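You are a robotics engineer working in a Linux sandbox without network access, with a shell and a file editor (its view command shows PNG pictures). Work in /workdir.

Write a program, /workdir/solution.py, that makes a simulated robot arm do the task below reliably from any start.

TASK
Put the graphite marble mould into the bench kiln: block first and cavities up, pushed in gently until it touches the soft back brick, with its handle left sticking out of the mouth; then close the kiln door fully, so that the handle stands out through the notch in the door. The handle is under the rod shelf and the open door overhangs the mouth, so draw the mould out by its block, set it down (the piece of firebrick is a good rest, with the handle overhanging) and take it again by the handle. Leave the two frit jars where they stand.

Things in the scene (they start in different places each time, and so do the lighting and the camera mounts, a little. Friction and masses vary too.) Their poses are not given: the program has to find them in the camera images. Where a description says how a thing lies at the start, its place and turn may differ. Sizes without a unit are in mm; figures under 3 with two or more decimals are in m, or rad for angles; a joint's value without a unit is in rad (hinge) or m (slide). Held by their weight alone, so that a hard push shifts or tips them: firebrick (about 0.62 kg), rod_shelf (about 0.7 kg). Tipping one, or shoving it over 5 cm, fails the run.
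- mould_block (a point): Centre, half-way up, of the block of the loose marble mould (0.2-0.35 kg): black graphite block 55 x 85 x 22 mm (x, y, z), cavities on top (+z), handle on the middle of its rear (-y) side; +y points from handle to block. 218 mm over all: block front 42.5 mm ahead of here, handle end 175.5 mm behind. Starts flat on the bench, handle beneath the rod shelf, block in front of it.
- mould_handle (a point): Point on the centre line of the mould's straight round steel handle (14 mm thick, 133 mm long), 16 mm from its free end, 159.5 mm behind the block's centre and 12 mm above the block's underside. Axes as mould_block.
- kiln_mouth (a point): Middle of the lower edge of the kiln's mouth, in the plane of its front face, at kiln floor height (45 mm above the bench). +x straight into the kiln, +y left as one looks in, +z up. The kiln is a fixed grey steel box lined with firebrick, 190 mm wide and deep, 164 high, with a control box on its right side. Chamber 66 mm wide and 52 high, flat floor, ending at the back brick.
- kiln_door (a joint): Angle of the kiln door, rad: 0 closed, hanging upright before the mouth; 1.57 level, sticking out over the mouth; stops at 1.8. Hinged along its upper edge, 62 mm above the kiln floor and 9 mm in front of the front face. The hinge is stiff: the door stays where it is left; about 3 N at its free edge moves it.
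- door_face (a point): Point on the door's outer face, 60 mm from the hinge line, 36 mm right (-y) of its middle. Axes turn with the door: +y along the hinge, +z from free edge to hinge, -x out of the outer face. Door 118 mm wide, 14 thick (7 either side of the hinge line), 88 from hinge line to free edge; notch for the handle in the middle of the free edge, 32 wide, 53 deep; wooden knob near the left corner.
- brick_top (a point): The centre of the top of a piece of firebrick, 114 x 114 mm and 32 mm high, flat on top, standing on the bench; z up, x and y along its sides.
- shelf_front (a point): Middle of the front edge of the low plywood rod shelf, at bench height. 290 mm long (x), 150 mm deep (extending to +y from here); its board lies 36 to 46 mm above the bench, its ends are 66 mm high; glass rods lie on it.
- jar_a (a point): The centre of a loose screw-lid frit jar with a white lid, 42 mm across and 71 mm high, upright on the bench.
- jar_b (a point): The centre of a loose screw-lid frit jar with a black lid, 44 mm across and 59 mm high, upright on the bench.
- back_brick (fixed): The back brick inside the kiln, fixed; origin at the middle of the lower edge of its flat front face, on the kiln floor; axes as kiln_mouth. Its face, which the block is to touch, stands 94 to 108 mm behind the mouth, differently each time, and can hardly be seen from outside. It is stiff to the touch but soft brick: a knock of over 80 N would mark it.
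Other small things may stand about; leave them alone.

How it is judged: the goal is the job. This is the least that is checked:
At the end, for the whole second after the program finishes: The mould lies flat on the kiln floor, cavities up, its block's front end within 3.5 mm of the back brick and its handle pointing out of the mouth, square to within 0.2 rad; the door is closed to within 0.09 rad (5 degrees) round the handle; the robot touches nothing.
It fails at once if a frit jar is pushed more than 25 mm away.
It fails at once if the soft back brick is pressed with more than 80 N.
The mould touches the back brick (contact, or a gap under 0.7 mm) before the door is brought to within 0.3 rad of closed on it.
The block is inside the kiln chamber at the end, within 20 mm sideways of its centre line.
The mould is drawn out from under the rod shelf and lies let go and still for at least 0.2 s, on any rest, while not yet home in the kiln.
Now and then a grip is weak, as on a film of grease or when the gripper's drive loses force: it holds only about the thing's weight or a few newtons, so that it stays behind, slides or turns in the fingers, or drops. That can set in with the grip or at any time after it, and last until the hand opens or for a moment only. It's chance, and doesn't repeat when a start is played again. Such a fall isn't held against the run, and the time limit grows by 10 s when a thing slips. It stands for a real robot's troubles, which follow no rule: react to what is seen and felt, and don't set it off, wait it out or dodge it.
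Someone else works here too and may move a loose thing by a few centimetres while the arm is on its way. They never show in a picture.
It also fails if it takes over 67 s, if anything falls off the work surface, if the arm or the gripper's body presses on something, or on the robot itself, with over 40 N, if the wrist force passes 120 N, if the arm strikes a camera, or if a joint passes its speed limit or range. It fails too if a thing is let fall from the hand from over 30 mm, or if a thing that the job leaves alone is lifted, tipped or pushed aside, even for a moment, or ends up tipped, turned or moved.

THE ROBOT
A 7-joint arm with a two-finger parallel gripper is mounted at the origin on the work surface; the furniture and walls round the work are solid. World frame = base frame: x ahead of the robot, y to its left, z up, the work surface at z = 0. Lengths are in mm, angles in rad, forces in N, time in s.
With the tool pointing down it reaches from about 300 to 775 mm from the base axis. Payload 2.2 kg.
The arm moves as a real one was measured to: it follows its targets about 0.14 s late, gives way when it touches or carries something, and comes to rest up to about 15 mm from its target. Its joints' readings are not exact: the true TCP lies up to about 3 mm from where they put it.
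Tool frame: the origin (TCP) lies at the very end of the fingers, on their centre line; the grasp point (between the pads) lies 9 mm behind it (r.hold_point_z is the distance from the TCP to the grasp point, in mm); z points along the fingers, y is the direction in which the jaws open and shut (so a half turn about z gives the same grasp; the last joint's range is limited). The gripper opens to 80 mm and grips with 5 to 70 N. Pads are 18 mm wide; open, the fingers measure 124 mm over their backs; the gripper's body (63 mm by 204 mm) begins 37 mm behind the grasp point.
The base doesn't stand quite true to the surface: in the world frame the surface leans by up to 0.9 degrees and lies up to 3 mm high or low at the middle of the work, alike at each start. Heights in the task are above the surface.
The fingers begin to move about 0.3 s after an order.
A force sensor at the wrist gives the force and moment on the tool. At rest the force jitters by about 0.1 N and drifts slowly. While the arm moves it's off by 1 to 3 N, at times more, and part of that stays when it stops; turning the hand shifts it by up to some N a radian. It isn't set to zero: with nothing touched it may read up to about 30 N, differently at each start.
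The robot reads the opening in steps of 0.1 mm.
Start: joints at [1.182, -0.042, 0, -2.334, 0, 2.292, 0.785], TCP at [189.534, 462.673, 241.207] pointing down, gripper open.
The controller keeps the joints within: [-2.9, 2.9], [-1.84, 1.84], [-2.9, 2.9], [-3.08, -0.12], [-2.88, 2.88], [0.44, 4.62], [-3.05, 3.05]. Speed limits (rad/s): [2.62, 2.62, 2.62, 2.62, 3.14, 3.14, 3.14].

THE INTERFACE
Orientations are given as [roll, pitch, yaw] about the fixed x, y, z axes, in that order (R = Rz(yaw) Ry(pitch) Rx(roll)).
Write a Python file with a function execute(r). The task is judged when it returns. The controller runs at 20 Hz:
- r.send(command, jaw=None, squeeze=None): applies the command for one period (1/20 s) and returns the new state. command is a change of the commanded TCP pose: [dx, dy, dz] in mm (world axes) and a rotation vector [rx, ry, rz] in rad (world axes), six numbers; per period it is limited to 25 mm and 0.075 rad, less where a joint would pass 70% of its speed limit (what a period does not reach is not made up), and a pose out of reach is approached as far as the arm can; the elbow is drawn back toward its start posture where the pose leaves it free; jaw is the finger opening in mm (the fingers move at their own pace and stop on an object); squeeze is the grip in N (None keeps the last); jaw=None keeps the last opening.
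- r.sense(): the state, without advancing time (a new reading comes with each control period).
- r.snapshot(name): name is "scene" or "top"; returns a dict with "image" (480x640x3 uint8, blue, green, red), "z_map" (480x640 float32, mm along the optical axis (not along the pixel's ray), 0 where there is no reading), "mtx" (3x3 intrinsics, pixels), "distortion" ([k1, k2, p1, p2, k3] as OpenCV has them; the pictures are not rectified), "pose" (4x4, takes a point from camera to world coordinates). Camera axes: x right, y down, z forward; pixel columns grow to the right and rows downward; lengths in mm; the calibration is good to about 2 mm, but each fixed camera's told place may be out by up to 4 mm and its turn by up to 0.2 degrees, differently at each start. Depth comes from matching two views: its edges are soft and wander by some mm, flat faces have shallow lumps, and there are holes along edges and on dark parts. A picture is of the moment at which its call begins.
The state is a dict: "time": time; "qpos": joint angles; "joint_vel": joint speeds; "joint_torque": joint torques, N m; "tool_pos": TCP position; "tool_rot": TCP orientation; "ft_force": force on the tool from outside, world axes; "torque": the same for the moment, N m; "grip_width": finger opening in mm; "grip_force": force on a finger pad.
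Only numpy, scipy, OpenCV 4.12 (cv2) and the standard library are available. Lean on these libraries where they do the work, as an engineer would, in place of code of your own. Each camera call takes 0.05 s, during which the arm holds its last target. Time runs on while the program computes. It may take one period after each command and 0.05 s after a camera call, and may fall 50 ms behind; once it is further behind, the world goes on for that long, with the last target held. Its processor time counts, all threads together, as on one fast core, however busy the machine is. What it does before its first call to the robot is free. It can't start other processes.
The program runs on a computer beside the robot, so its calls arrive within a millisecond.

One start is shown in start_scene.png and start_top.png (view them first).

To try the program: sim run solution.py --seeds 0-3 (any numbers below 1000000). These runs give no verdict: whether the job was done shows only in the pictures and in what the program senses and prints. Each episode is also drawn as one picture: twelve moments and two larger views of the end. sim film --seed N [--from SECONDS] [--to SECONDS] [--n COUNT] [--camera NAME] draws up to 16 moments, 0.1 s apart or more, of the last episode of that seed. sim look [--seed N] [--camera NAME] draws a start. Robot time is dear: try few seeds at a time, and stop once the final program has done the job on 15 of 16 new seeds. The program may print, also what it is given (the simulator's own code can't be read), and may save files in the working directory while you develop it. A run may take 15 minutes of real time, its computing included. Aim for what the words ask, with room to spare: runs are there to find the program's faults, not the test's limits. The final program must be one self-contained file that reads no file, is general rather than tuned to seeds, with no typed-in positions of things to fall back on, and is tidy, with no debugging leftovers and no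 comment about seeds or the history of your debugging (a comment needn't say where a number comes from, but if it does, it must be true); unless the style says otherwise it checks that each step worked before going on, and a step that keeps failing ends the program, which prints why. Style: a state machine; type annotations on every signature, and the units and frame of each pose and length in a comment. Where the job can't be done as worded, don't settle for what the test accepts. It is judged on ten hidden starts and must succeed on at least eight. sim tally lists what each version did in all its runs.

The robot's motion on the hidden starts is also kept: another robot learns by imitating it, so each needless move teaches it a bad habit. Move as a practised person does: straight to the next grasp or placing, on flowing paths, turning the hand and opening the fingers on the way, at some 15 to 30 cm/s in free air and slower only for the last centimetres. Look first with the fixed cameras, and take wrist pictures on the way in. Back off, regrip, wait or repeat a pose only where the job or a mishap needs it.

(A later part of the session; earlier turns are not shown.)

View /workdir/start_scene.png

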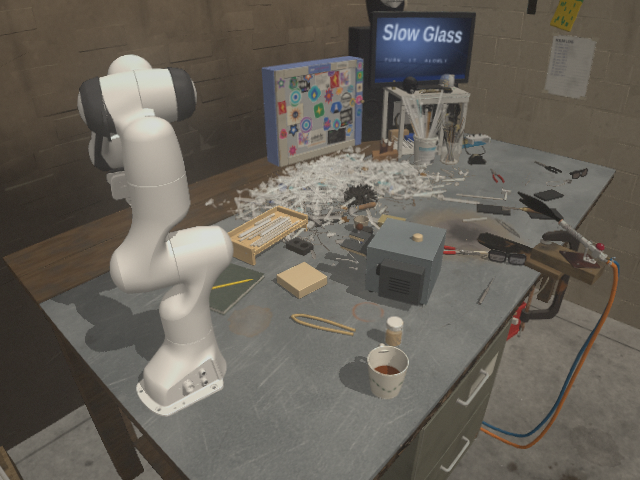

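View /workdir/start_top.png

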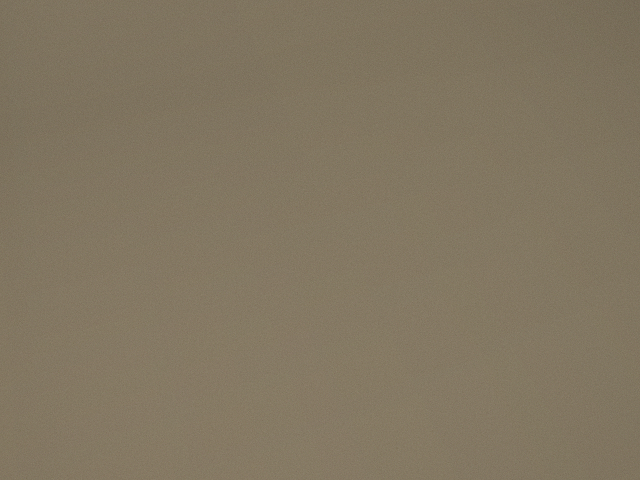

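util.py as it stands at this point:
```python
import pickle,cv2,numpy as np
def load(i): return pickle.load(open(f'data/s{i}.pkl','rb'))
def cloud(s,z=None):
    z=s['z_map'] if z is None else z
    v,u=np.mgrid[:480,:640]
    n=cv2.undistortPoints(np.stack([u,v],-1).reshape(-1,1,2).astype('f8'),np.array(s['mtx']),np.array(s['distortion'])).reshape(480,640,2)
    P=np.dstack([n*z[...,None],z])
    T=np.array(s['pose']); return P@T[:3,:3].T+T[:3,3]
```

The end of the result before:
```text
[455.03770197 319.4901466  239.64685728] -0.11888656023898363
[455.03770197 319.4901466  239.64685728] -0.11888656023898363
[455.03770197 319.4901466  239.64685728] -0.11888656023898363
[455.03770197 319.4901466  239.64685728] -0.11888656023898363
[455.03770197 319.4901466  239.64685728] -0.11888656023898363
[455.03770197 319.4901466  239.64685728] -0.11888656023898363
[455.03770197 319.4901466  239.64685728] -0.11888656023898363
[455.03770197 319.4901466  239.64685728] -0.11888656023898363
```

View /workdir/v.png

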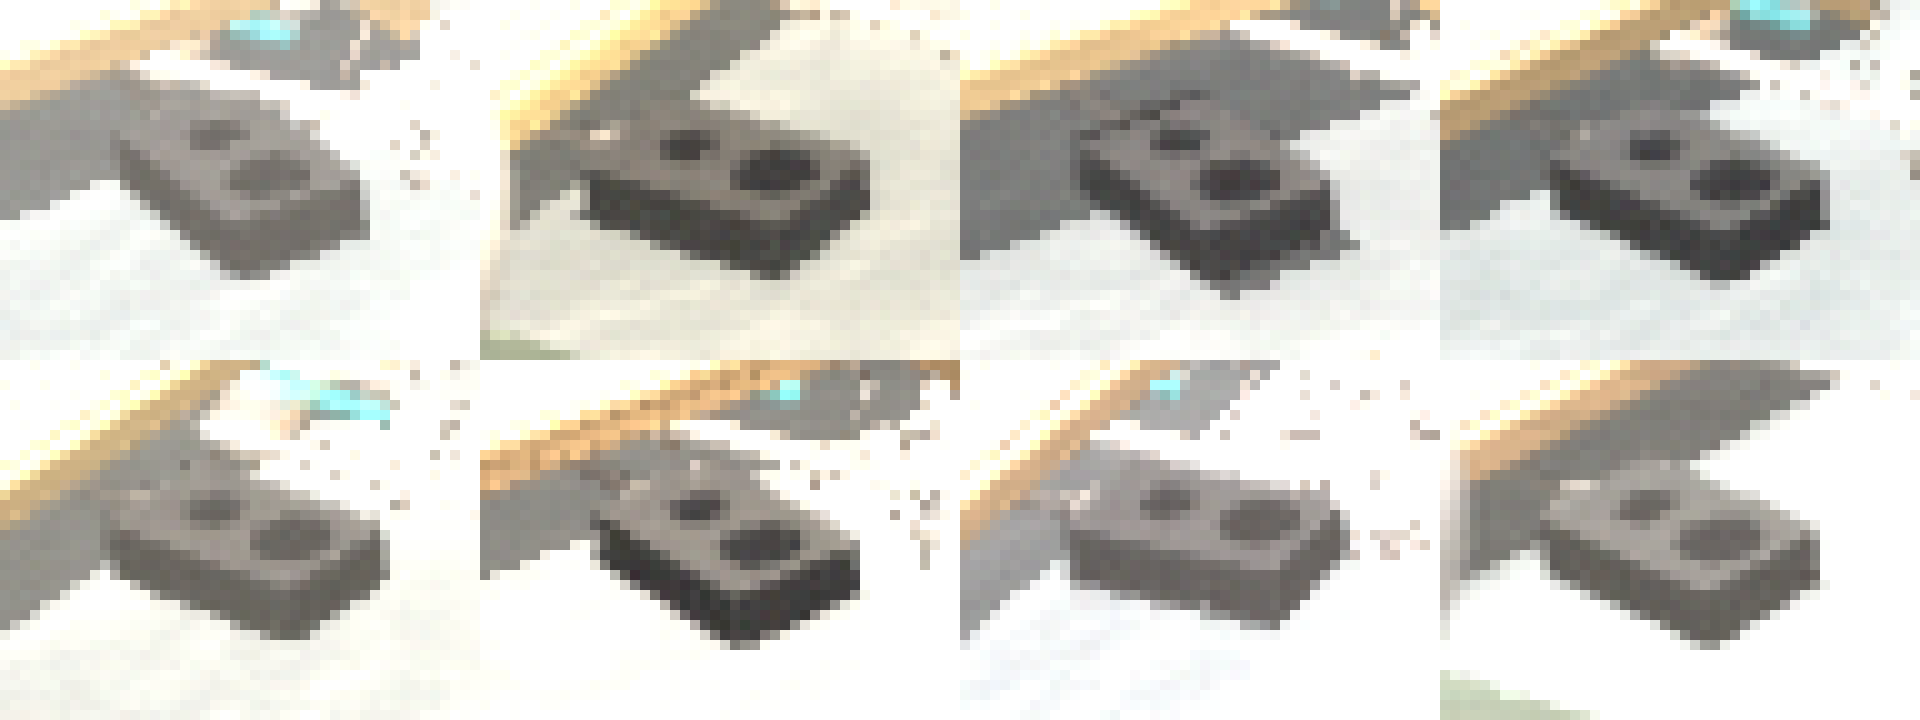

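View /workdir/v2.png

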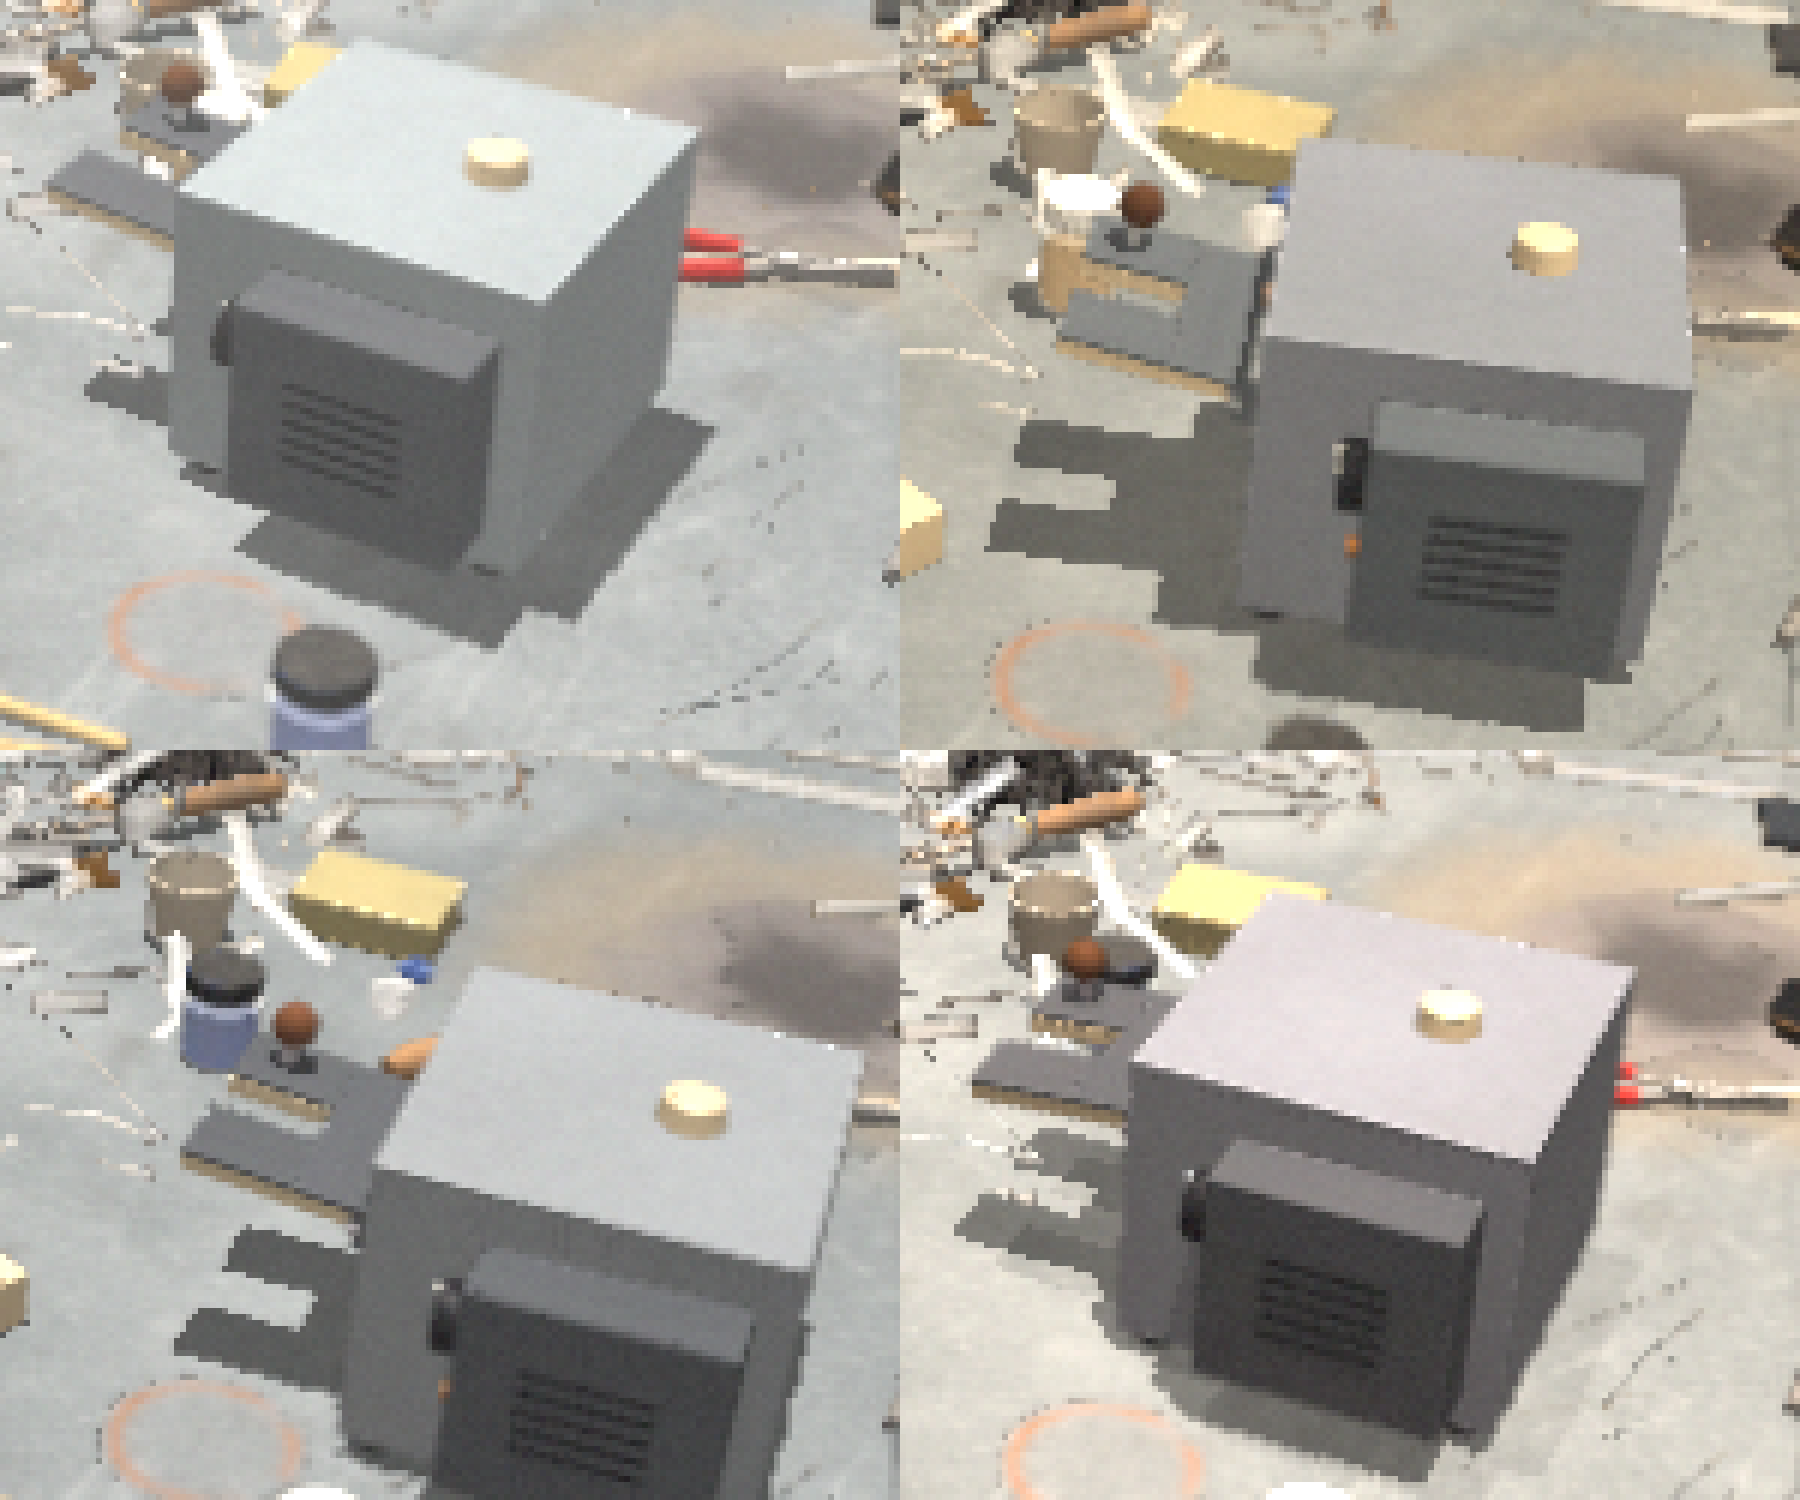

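```bash
cd /workdir; cat > vis0.py <<'E'
from util import *
from scipy.spatial.transform import Rotation as Rot
def plane(P):
    m=(P[...,0]>150)&(P[...,0]<750)&(abs(P[...,1])<420)&(abs(P[...,2])<25)
    p=P[m][::3]; A=np.c_[p[:,0]-500,p[:,1],np.ones(len(p))]; c=np.array([0,0,np.median(p[:,2])])
    for t in (12,8,5,4,4,4,4,4):
        r=p[:,2]-A@c; w=np.clip(1-(r/t)**2,0,1)
        c=np.linalg.lstsq(A*w[:,None],p[:,2]*w,rcond=None)[0]
    return c
for i in range(8):
    d=load(i)
    cs=np.array([plane(cloud(s)) for s in d['scene']])
    print(i,np.degrees(cs[:,:2].mean(0)).round(2),cs[:,2].mean().round(2),np.degrees(cs[:,:2].std(0)).round(3),cs[:,2].std().round(2))
# rectified views
t=[]
for i in range(8):
    d=load(i);s=d['scene'][0];c=plane(cloud(s))
    def rect(h,x0,y0,n,k):
        X,Y=np.meshgrid(x0+(np.arange(n)[::-1]-n/2)*k,y0+(np.arange(n)[::-1]-n/2)*k,indexing='ij')
        P=np.stack([X,Y,c[0]*(X-500)+c[1]*Y+c[2]+h],-1).reshape(-1,3);T=np.linalg.inv(s['pose'])
        uv=cv2.projectPoints(P,cv2.Rodrigues(T[:3,:3])[0],T[:3,3],s['mtx'],np.array(s['distortion']))[0].reshape(n,n,2).astype('f4')
        return cv2.remap(s['image'],uv,None,cv2.INTER_CUBIC)
    t.append(rect(22,520,130,480,2))
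cv2.imwrite('v.png',np.vstack([np.hstack(t[:4]),np.hstack(t[4:])]))
E
python3 vis0.py
```

View /workdir/v.png

```text
0 [-0.42  0.47] 4.69 [0.043 0.032] 0.36
1 [-0.18  0.5 ] 4.72 [0.039 0.059] 0.3
2 [-0.25  0.43] 2.84 [0.092 0.024] 0.21
3 [-0.07  0.06] -2.12 [0.061 0.046] 0.28
4 [-0.11  0.25] 5.1 [0.027 0.085] 0.28
5 [-0.25  0.16] 2.68 [0.04  0.033] 0.28
6 [-0.1   0.24] 8.94 [0.06  0.037] 0.23
7 [-0.09  0.34] -0.5 [0.062 0.047] 0.25
```

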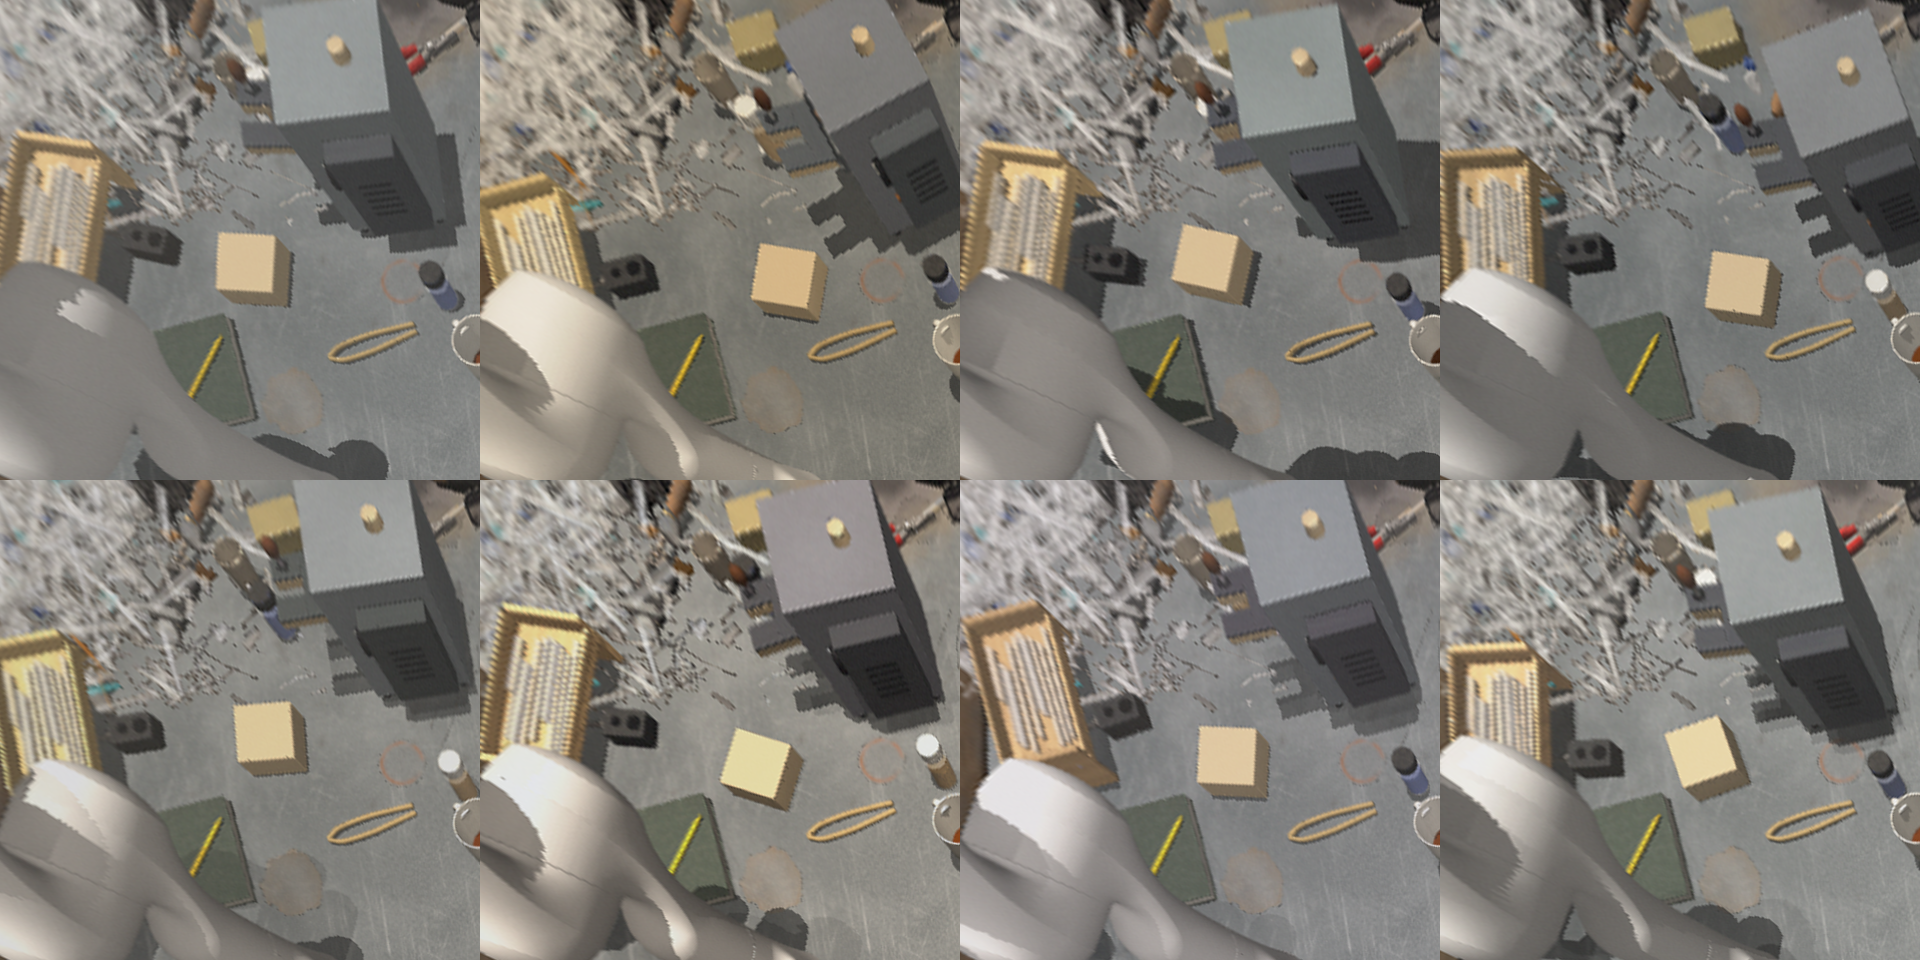

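```bash
cd /workdir; cat > vis.py <<'E'
from __future__ import annotations
from dataclasses import dataclass
import cv2, numpy as np
from scipy.spatial.transform import Rotation
Array=np.ndarray
def pose(x=0.,y=0.,z=0.,yaw=0.,pitch=0.):
    T=np.eye(4); c,s,cp,sp=np.cos(yaw),np.sin(yaw),np.cos(pitch),np.sin(pitch)
    T[:3,:3]=[[c*cp,-s,c*sp],[s*cp,c,s*sp],[-sp,0,cp]]; T[:3,3]=x,y,z; return T
def apply(T,p): return np.asarray(p,float)@T[:3,:3].T+T[:3,3]
def heading(T): return float(np.arctan2(T[1,0],T[0,0]))
class Camera:
    def __init__(self,shots):
        s=shots[0]
        self.K=np.array(s['mtx'],float); self.dist=np.array(s['distortion'],float)
        h,w=s['z_map'].shape
        v,u=np.mgrid[:h:2,:w:2]
        n=cv2.undistortPoints(np.dstack([u,v]).reshape(-1,1,2).astype('f4'),self.K,self.dist).reshape(*u.shape,2)
        self.rays=np.dstack([n,np.ones(u.shape,'f4')])
        self.pose=np.array(s['pose'],float)
        p=np.concatenate([self.cloud(s).reshape(-1,3) for s in shots])
        r=np.hypot(p[:,0],p[:,1])
        p=p[(p[:,0]>150)&(r<850)&(abs(p[:,2])<25)]
        A=np.c_[p[:,:2],np.ones(len(p))].astype(float); c=np.array([0,0,np.median(p[:,2])])
        for t in (15,10,7,5,5,5,5,5):
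            w=np.clip(1-((p[:,2]-A@c)/t)**2,0,1)**2
            c=np.linalg.solve((A.T*w)@A,(A.T*w)@p[:,2])
        self.bench=np.eye(4); self.bench[:3,:3]=Rotation.from_rotvec([c[1],-c[0],0]).as_matrix(); self.bench[2,3]=c[2]
        self.pose=np.linalg.inv(self.bench)@self.pose
        self.inv=np.linalg.inv(self.pose)
    def cloud(self,s):
        z=s['z_map'][::2,::2]
        return apply(self.pose,self.rays*np.where(z>0,z,np.nan)[...,None])
    def project(self,p):
        q=apply(self.inv,p); x,y=q[...,0]/q[...,2],q[...,1]/q[...,2]
        k1,k2,p1,p2,k3=self.dist; r=x*x+y*y; g=1+r*(k1+r*(k2+r*k3))
        return np.stack([self.K[0,0]*(x*g+2*p1*x*y+p2*(r+2*x*x))+self.K[0,2],self.K[1,1]*(y*g+2*p2*x*y+p1*(r+2*y*y))+self.K[1,2]],-1)
    def on_plane(self,uv,z):
        n=cv2.undistortPoints(np.asarray(uv,float).reshape(-1,1,2),self.K,self.dist)[:,0]
        d=np.c_[n,np.ones(len(n))]@self.pose[:3,:3].T
        return self.pose[:3,3]+d*((z-self.pose[2,3])/d[:,2:])

# an edge piece: a, b, n1, n2, polarity
def line(a,b,n1,n2,step):
    a,b=np.array(a,float),np.array(b,float); k=max(1,round(np.linalg.norm(b-a)/step))
    t=np.linspace(.06,.94,k+1)
    return [np.array([a+(b-a)*t[i],a+(b-a)*t[i+1],n1,n2],float) for i in range(k)]
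def box(lo,hi,step,bottom=True):
    out=[];E=np.eye(3);B=np.array([lo,hi],float)
    for k in range(3):
        i,j=(k+1)%3,(k+2)%3
        for si in (0,1):
            for sj in (0,1):
                a=np.zeros(3);a[i]=B[si,i];a[j]=B[sj,j];b=a.copy();a[k]=B[0,k];b[k]=B[1,k]
                if not bottom and a[2]==b[2]==lo[2]: continue
                out+=line(a,b,E[i]*(2*si-1),E[j]*(2*sj-1),step)
    return out
def ring(c,r,n):
    t=np.linspace(0,2*np.pi,n+1);p=np.array(c)+r*1.03*np.c_[np.cos(t),np.sin(t),0*t]
    return [np.array([p[i],p[i+1],[0,0,1],[0,0,1]],float) for i in range(n)]
def sample(img,uv):
    o=cv2.remap(img,uv.reshape(uv.shape[0],-1,2).astype('f4'),None,cv2.INTER_LINEAR,borderMode=cv2.BORDER_REPLICATE)
    return o.reshape(uv.shape[:-1]+img.shape[2:])
def visible(cam,model,T):
    eye=apply(np.linalg.inv(T),cam.pose[:3,3])-model[:,0]; eye/=np.linalg.norm(eye,axis=1,keepdims=True)
    f=np.einsum('nkj,nj->nk',model[:,2:4],eye)
    return f
def fit(cam,img,model,T,reaches,dof=(0,1,3),prior=None):
    f=visible(cam,model,T); m=model[f.max(1)>0.12]
    t=np.linspace(.1,.9,5)[:,None]
    pts=m[:,None,0]*(1-t)+m[:,None,1]*t
    for reach in reaches:
        uv=cam.project(apply(T,pts)); d=uv[:,-1]-uv[:,0]; n=np.c_[-d[:,1],d[:,0]]; n/=np.linalg.norm(n,axis=1,keepdims=True)
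        off=np.arange(-reach-1,reach+1.01,.25)
        prof=sample(img,uv[:,:,None]+off[:,None]*n[:,None,None]).mean(1)
        g=np.linalg.norm(prof[:,6:]-prof[:,:-6],axis=2); o=off[3:-3]
        peak=(g[:,1:-1]>=g[:,2:])&(g[:,1:-1]>=g[:,:-2])
        sc=peak*np.sqrt(g[:,1:-1])*np.exp(-.5*(o[1:-1]/reach)**2*2)
        k=sc.argmax(1)+1; i=np.arange(len(k)); a,b,c=g[i,k-1],g[i,k],g[i,k+1]
        res=o[k]+.125*(a-c)/np.minimum(a-2*b+c,-1e-3)
        w0=(sc.max(1)>0)*b*b/(b*b+64)
        J=[]
        for q in dof:
            e=np.zeros(5);e[q]=1 if q<3 else .01
            J.append(np.sum((cam.project(apply(T@pose(*e),pts[:,2]))-uv[:,2])*n,1))
        J=np.array(J).T; x=np.zeros(len(dof))
        for s in (reach,reach/2,reach/3,reach/3):
            w=w0/(1+((res-J@x)/max(s,.35))**2)**2
            x=np.linalg.solve((J.T*w)@J+1e-3*np.eye(len(dof)),(J.T*w)@res)
        e=np.zeros(5);e[list(dof)]=x;e[3:]*=.01;T=T@pose(*e)
    r=res-J@x
    return T,float(np.mean(w0*np.exp(-(r/.7)**2))),(uv[:,2],n,res,w0)
def blobs(mask):
    n,l,st,_=cv2.connectedComponentsWithStats(mask.astype('u1'))
    return [l==i for i in 1+np.argsort(-st[1:,4])[:4]]
KILN=np.array(box([0,-95,6],[190,95,164],24,False))
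BRICK=np.array(box([-57,-57,0],[57,57,32],20))
BLOCK=np.array(box([-42.5,-27.5,0],[42.5,27.5,22],14))
def find_kiln(cam,img,P):
    z=P[...,2];r=np.hypot(P[...,0],P[...,1])
    top=cv2.morphologyEx(((abs(z-164)<12)&(r>350)&(r<950)).astype('u1'),cv2.MORPH_OPEN,np.ones((5,5)))
    b=blobs(top)[0]; v,u=np.nonzero(b)
    p=cam.on_plane(np.c_[u,v]*2,164)
    (cx,cy),sz,ang=cv2.minAreaRect(p[:,:2].astype('f4'))
    best=[]
    for k in range(4):
        T=pose(cx,cy,0,np.radians(ang)+k*np.pi/2)@pose(-95)
        q=apply(np.linalg.inv(T),P)
        best.append((np.sum((q[...,0]<-55)&(q[...,0]>-105)&(abs(q[...,1])<65)&(abs(q[...,2]-115)<25)),T))
    T=max(best,key=lambda a:a[0])[1]
    return fit(cam,img,KILN,T,(5,4,3,2,1.5,1.5))+(T,)
def find_brick(cam,img,P):
    z=P[...,2];r=np.hypot(P[...,0],P[...,1]);c=img[::2,::2]
    tan=(c[...,2]>1.2*c[...,0])&(c[...,2]>110)
    m=cv2.morphologyEx((tan&(z>10)&(z<42)&(r>250)&(r<800)).astype('u1'),cv2.MORPH_OPEN,np.ones((5,5)))
    b=blobs(m)[0]; v,u=np.nonzero(b)
    p=cam.on_plane(np.c_[u,v]*2,27)
    cx,cy=p[:,:2].mean(0)
    return max((fit(cam,img,BRICK,pose(cx,cy,0,a),(4,3,2,1.5,1.5)) for a in np.arange(4)*np.pi/8),key=lambda a:a[1])
def draw(cam,img,model,T,k=6,half=(75,62),c=None):
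    c=cam.project(apply(T,model[:,0].mean(0))).astype(int) if c is None else c
    o=c-half
    a=cv2.resize(np.clip(img[o[1]:o[1]+2*half[1],o[0]:o[0]+2*half[0]]*1.5,0,255).astype('u1'),None,fx=k,fy=k,interpolation=cv2.INTER_CUBIC)
    m=model[visible(cam,model,T).max(1)>.12]
    for e in (cam.project(apply(T,m[:,:2]))-o+.5)*k-.5:
        cv2.line(a,tuple(np.round(e[0]).astype(int)),tuple(np.round(e[0]*.4+e[1]*.6).astype(int)),(0,0,255),1)
    return a
def rect(cam,img,T,ax,ay,o,w,h,k):
    X,Y=np.meshgrid(np.arange(-w,w,1/k),np.arange(h,-h,-1/k))
    p=np.array(o)+X[...,None]*np.array(ax)+Y[...,None]*np.array(ay)
    return cv2.remap(img,cam.project(apply(T,p)).astype('f4'),None,cv2.INTER_CUBIC)
if __name__=='__main__':
    from util import load
    import time
    A=[];B=[];C=[];R=[];R2=[]
    c=[(266,240),(248,251),(255,243),(263,245),(253,237),(261,252),(272,248),(247,258)]
    for i in range(8):
        d=load(i);t=time.time();cam=Camera(d['scene'][:3]);img=d['scene'][0]['image'].astype('f4');P=cam.cloud(d['scene'][0])
        T,q,_,T0=find_kiln(cam,img,P);print(i,'kiln',T[:2,3].round(1),np.degrees(heading(T)).round(1),round(q,2),(T0-T)[:2,3].round(),np.degrees(heading(T0)).round(1),end=' ')
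        T2=fit(cam,img,KILN,T,(1.5,1.5,1.5),(0,1,2,3))[0];print('dz',T2[2,3].round(1),end=' ')
        A.append(draw(cam,img,KILN,T,3,(80,70)));R2.append(rect(cam,img,T,[1,0,0],[0,0,1],[50,-95,90],160,100,3))
        T,q,_=find_brick(cam,img,P);print('brick',T[:2,3].round(1),np.degrees(heading(T)).round(1),round(q,2),end=' ')
        B.append(draw(cam,img,BRICK,T,6,(40,30)))
        p=cam.on_plane([c[i]],11)[0]
        T,q,_=max((fit(cam,img,BLOCK,pose(p[0]+dx,p[1]+dy,0,a),(3,2,1.5,1.5)) for a in np.radians([-110,-90,-70]) for dx in (-8,0,8) for dy in (-8,0,8)),key=lambda a:a[1])
        print('block',T[:2,3].round(1),np.degrees(heading(T)).round(1),round(q,2),round(time.time()-t,2))
        C.append(draw(cam,img,BLOCK,T,10,(24,18)));R.append(rect(cam,img,T,[1,0,0],[0,1,0],[0,0,22],60,40,8))
    cv2.imwrite('v.png',np.vstack([np.hstack(X[j:j+4]) for X in (A,B,C) for j in (0,4)]))
    cv2.imwrite('v2.png',np.vstack([np.clip(np.mean(R,0)*3,0,255),np.clip(np.mean(R2,0)*1.5,0,255)]))
E
python3 vis.py
```

View /workdir/v.png

View /workdir/v2.png

```text
0 kiln [643.9 -77.3] -82.9 0.8 [-11.  -6.] -85.1 dz 1.0 brick [464.5 107.1] -2.7 0.75 block [524.4 320. ] -102.9 0.75 0.26
1 kiln [ 621.  -158.7] -61.1 0.79 [-15.  -6.] -61.8 dz -3.1 brick [436.1  -6.5] 81.2 0.71 block [455.3 322.9] -75.1 0.77 0.22
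2 kiln [625.3 -83. ] -80.8 0.83 [-36. -13.] -70.2 dz 0.6 brick [473.4 109.4] 76.7 0.73 block [480.1 319. ] -96.8 0.75 0.25
3 kiln [ 590.7 -193. ] -69.8 0.74 [-9. -5.] -68.3 dz 1.7 brick [423.2   5.5] 81.5 0.87 block [502.  329.1] -82.2 0.82 0.27
4 kiln [ 671.4 -123.8] -81.1 0.84 [-37. -16.] -71.6 dz -1.4 brick [485.3  71. ] 4.7 0.87 block [503.5 350. ] -81.1 0.74 0.21
5 kiln [ 627.9 -107.4] -76.2 0.8 [-10.  -8.] -76.9 dz -0.2 brick [422.3  48.8] 72.4 0.79 block [513.9 322.8] -96.2 0.82 0.17
6 kiln [647.7 -96.4] -74.5 0.77 [-10. -10.] -74.8 dz -3.2 brick [437.   66.6] 87.3 0.73 block [538.2 298.1] -71.9 0.79 0.17
7 kiln [610.  -92.6] -78.1 0.84 [-24. -15.] -74.1 dz 1.8 brick [445.8  77. ] 19.7 0.89 block [451.9 311.5] -87.0 0.84 0.17
[ WARN:0@3.028] global loadsave.cpp:1063 imwrite_ Unsupported depth image for selected encoder is fallbacked to CV_8U.
```

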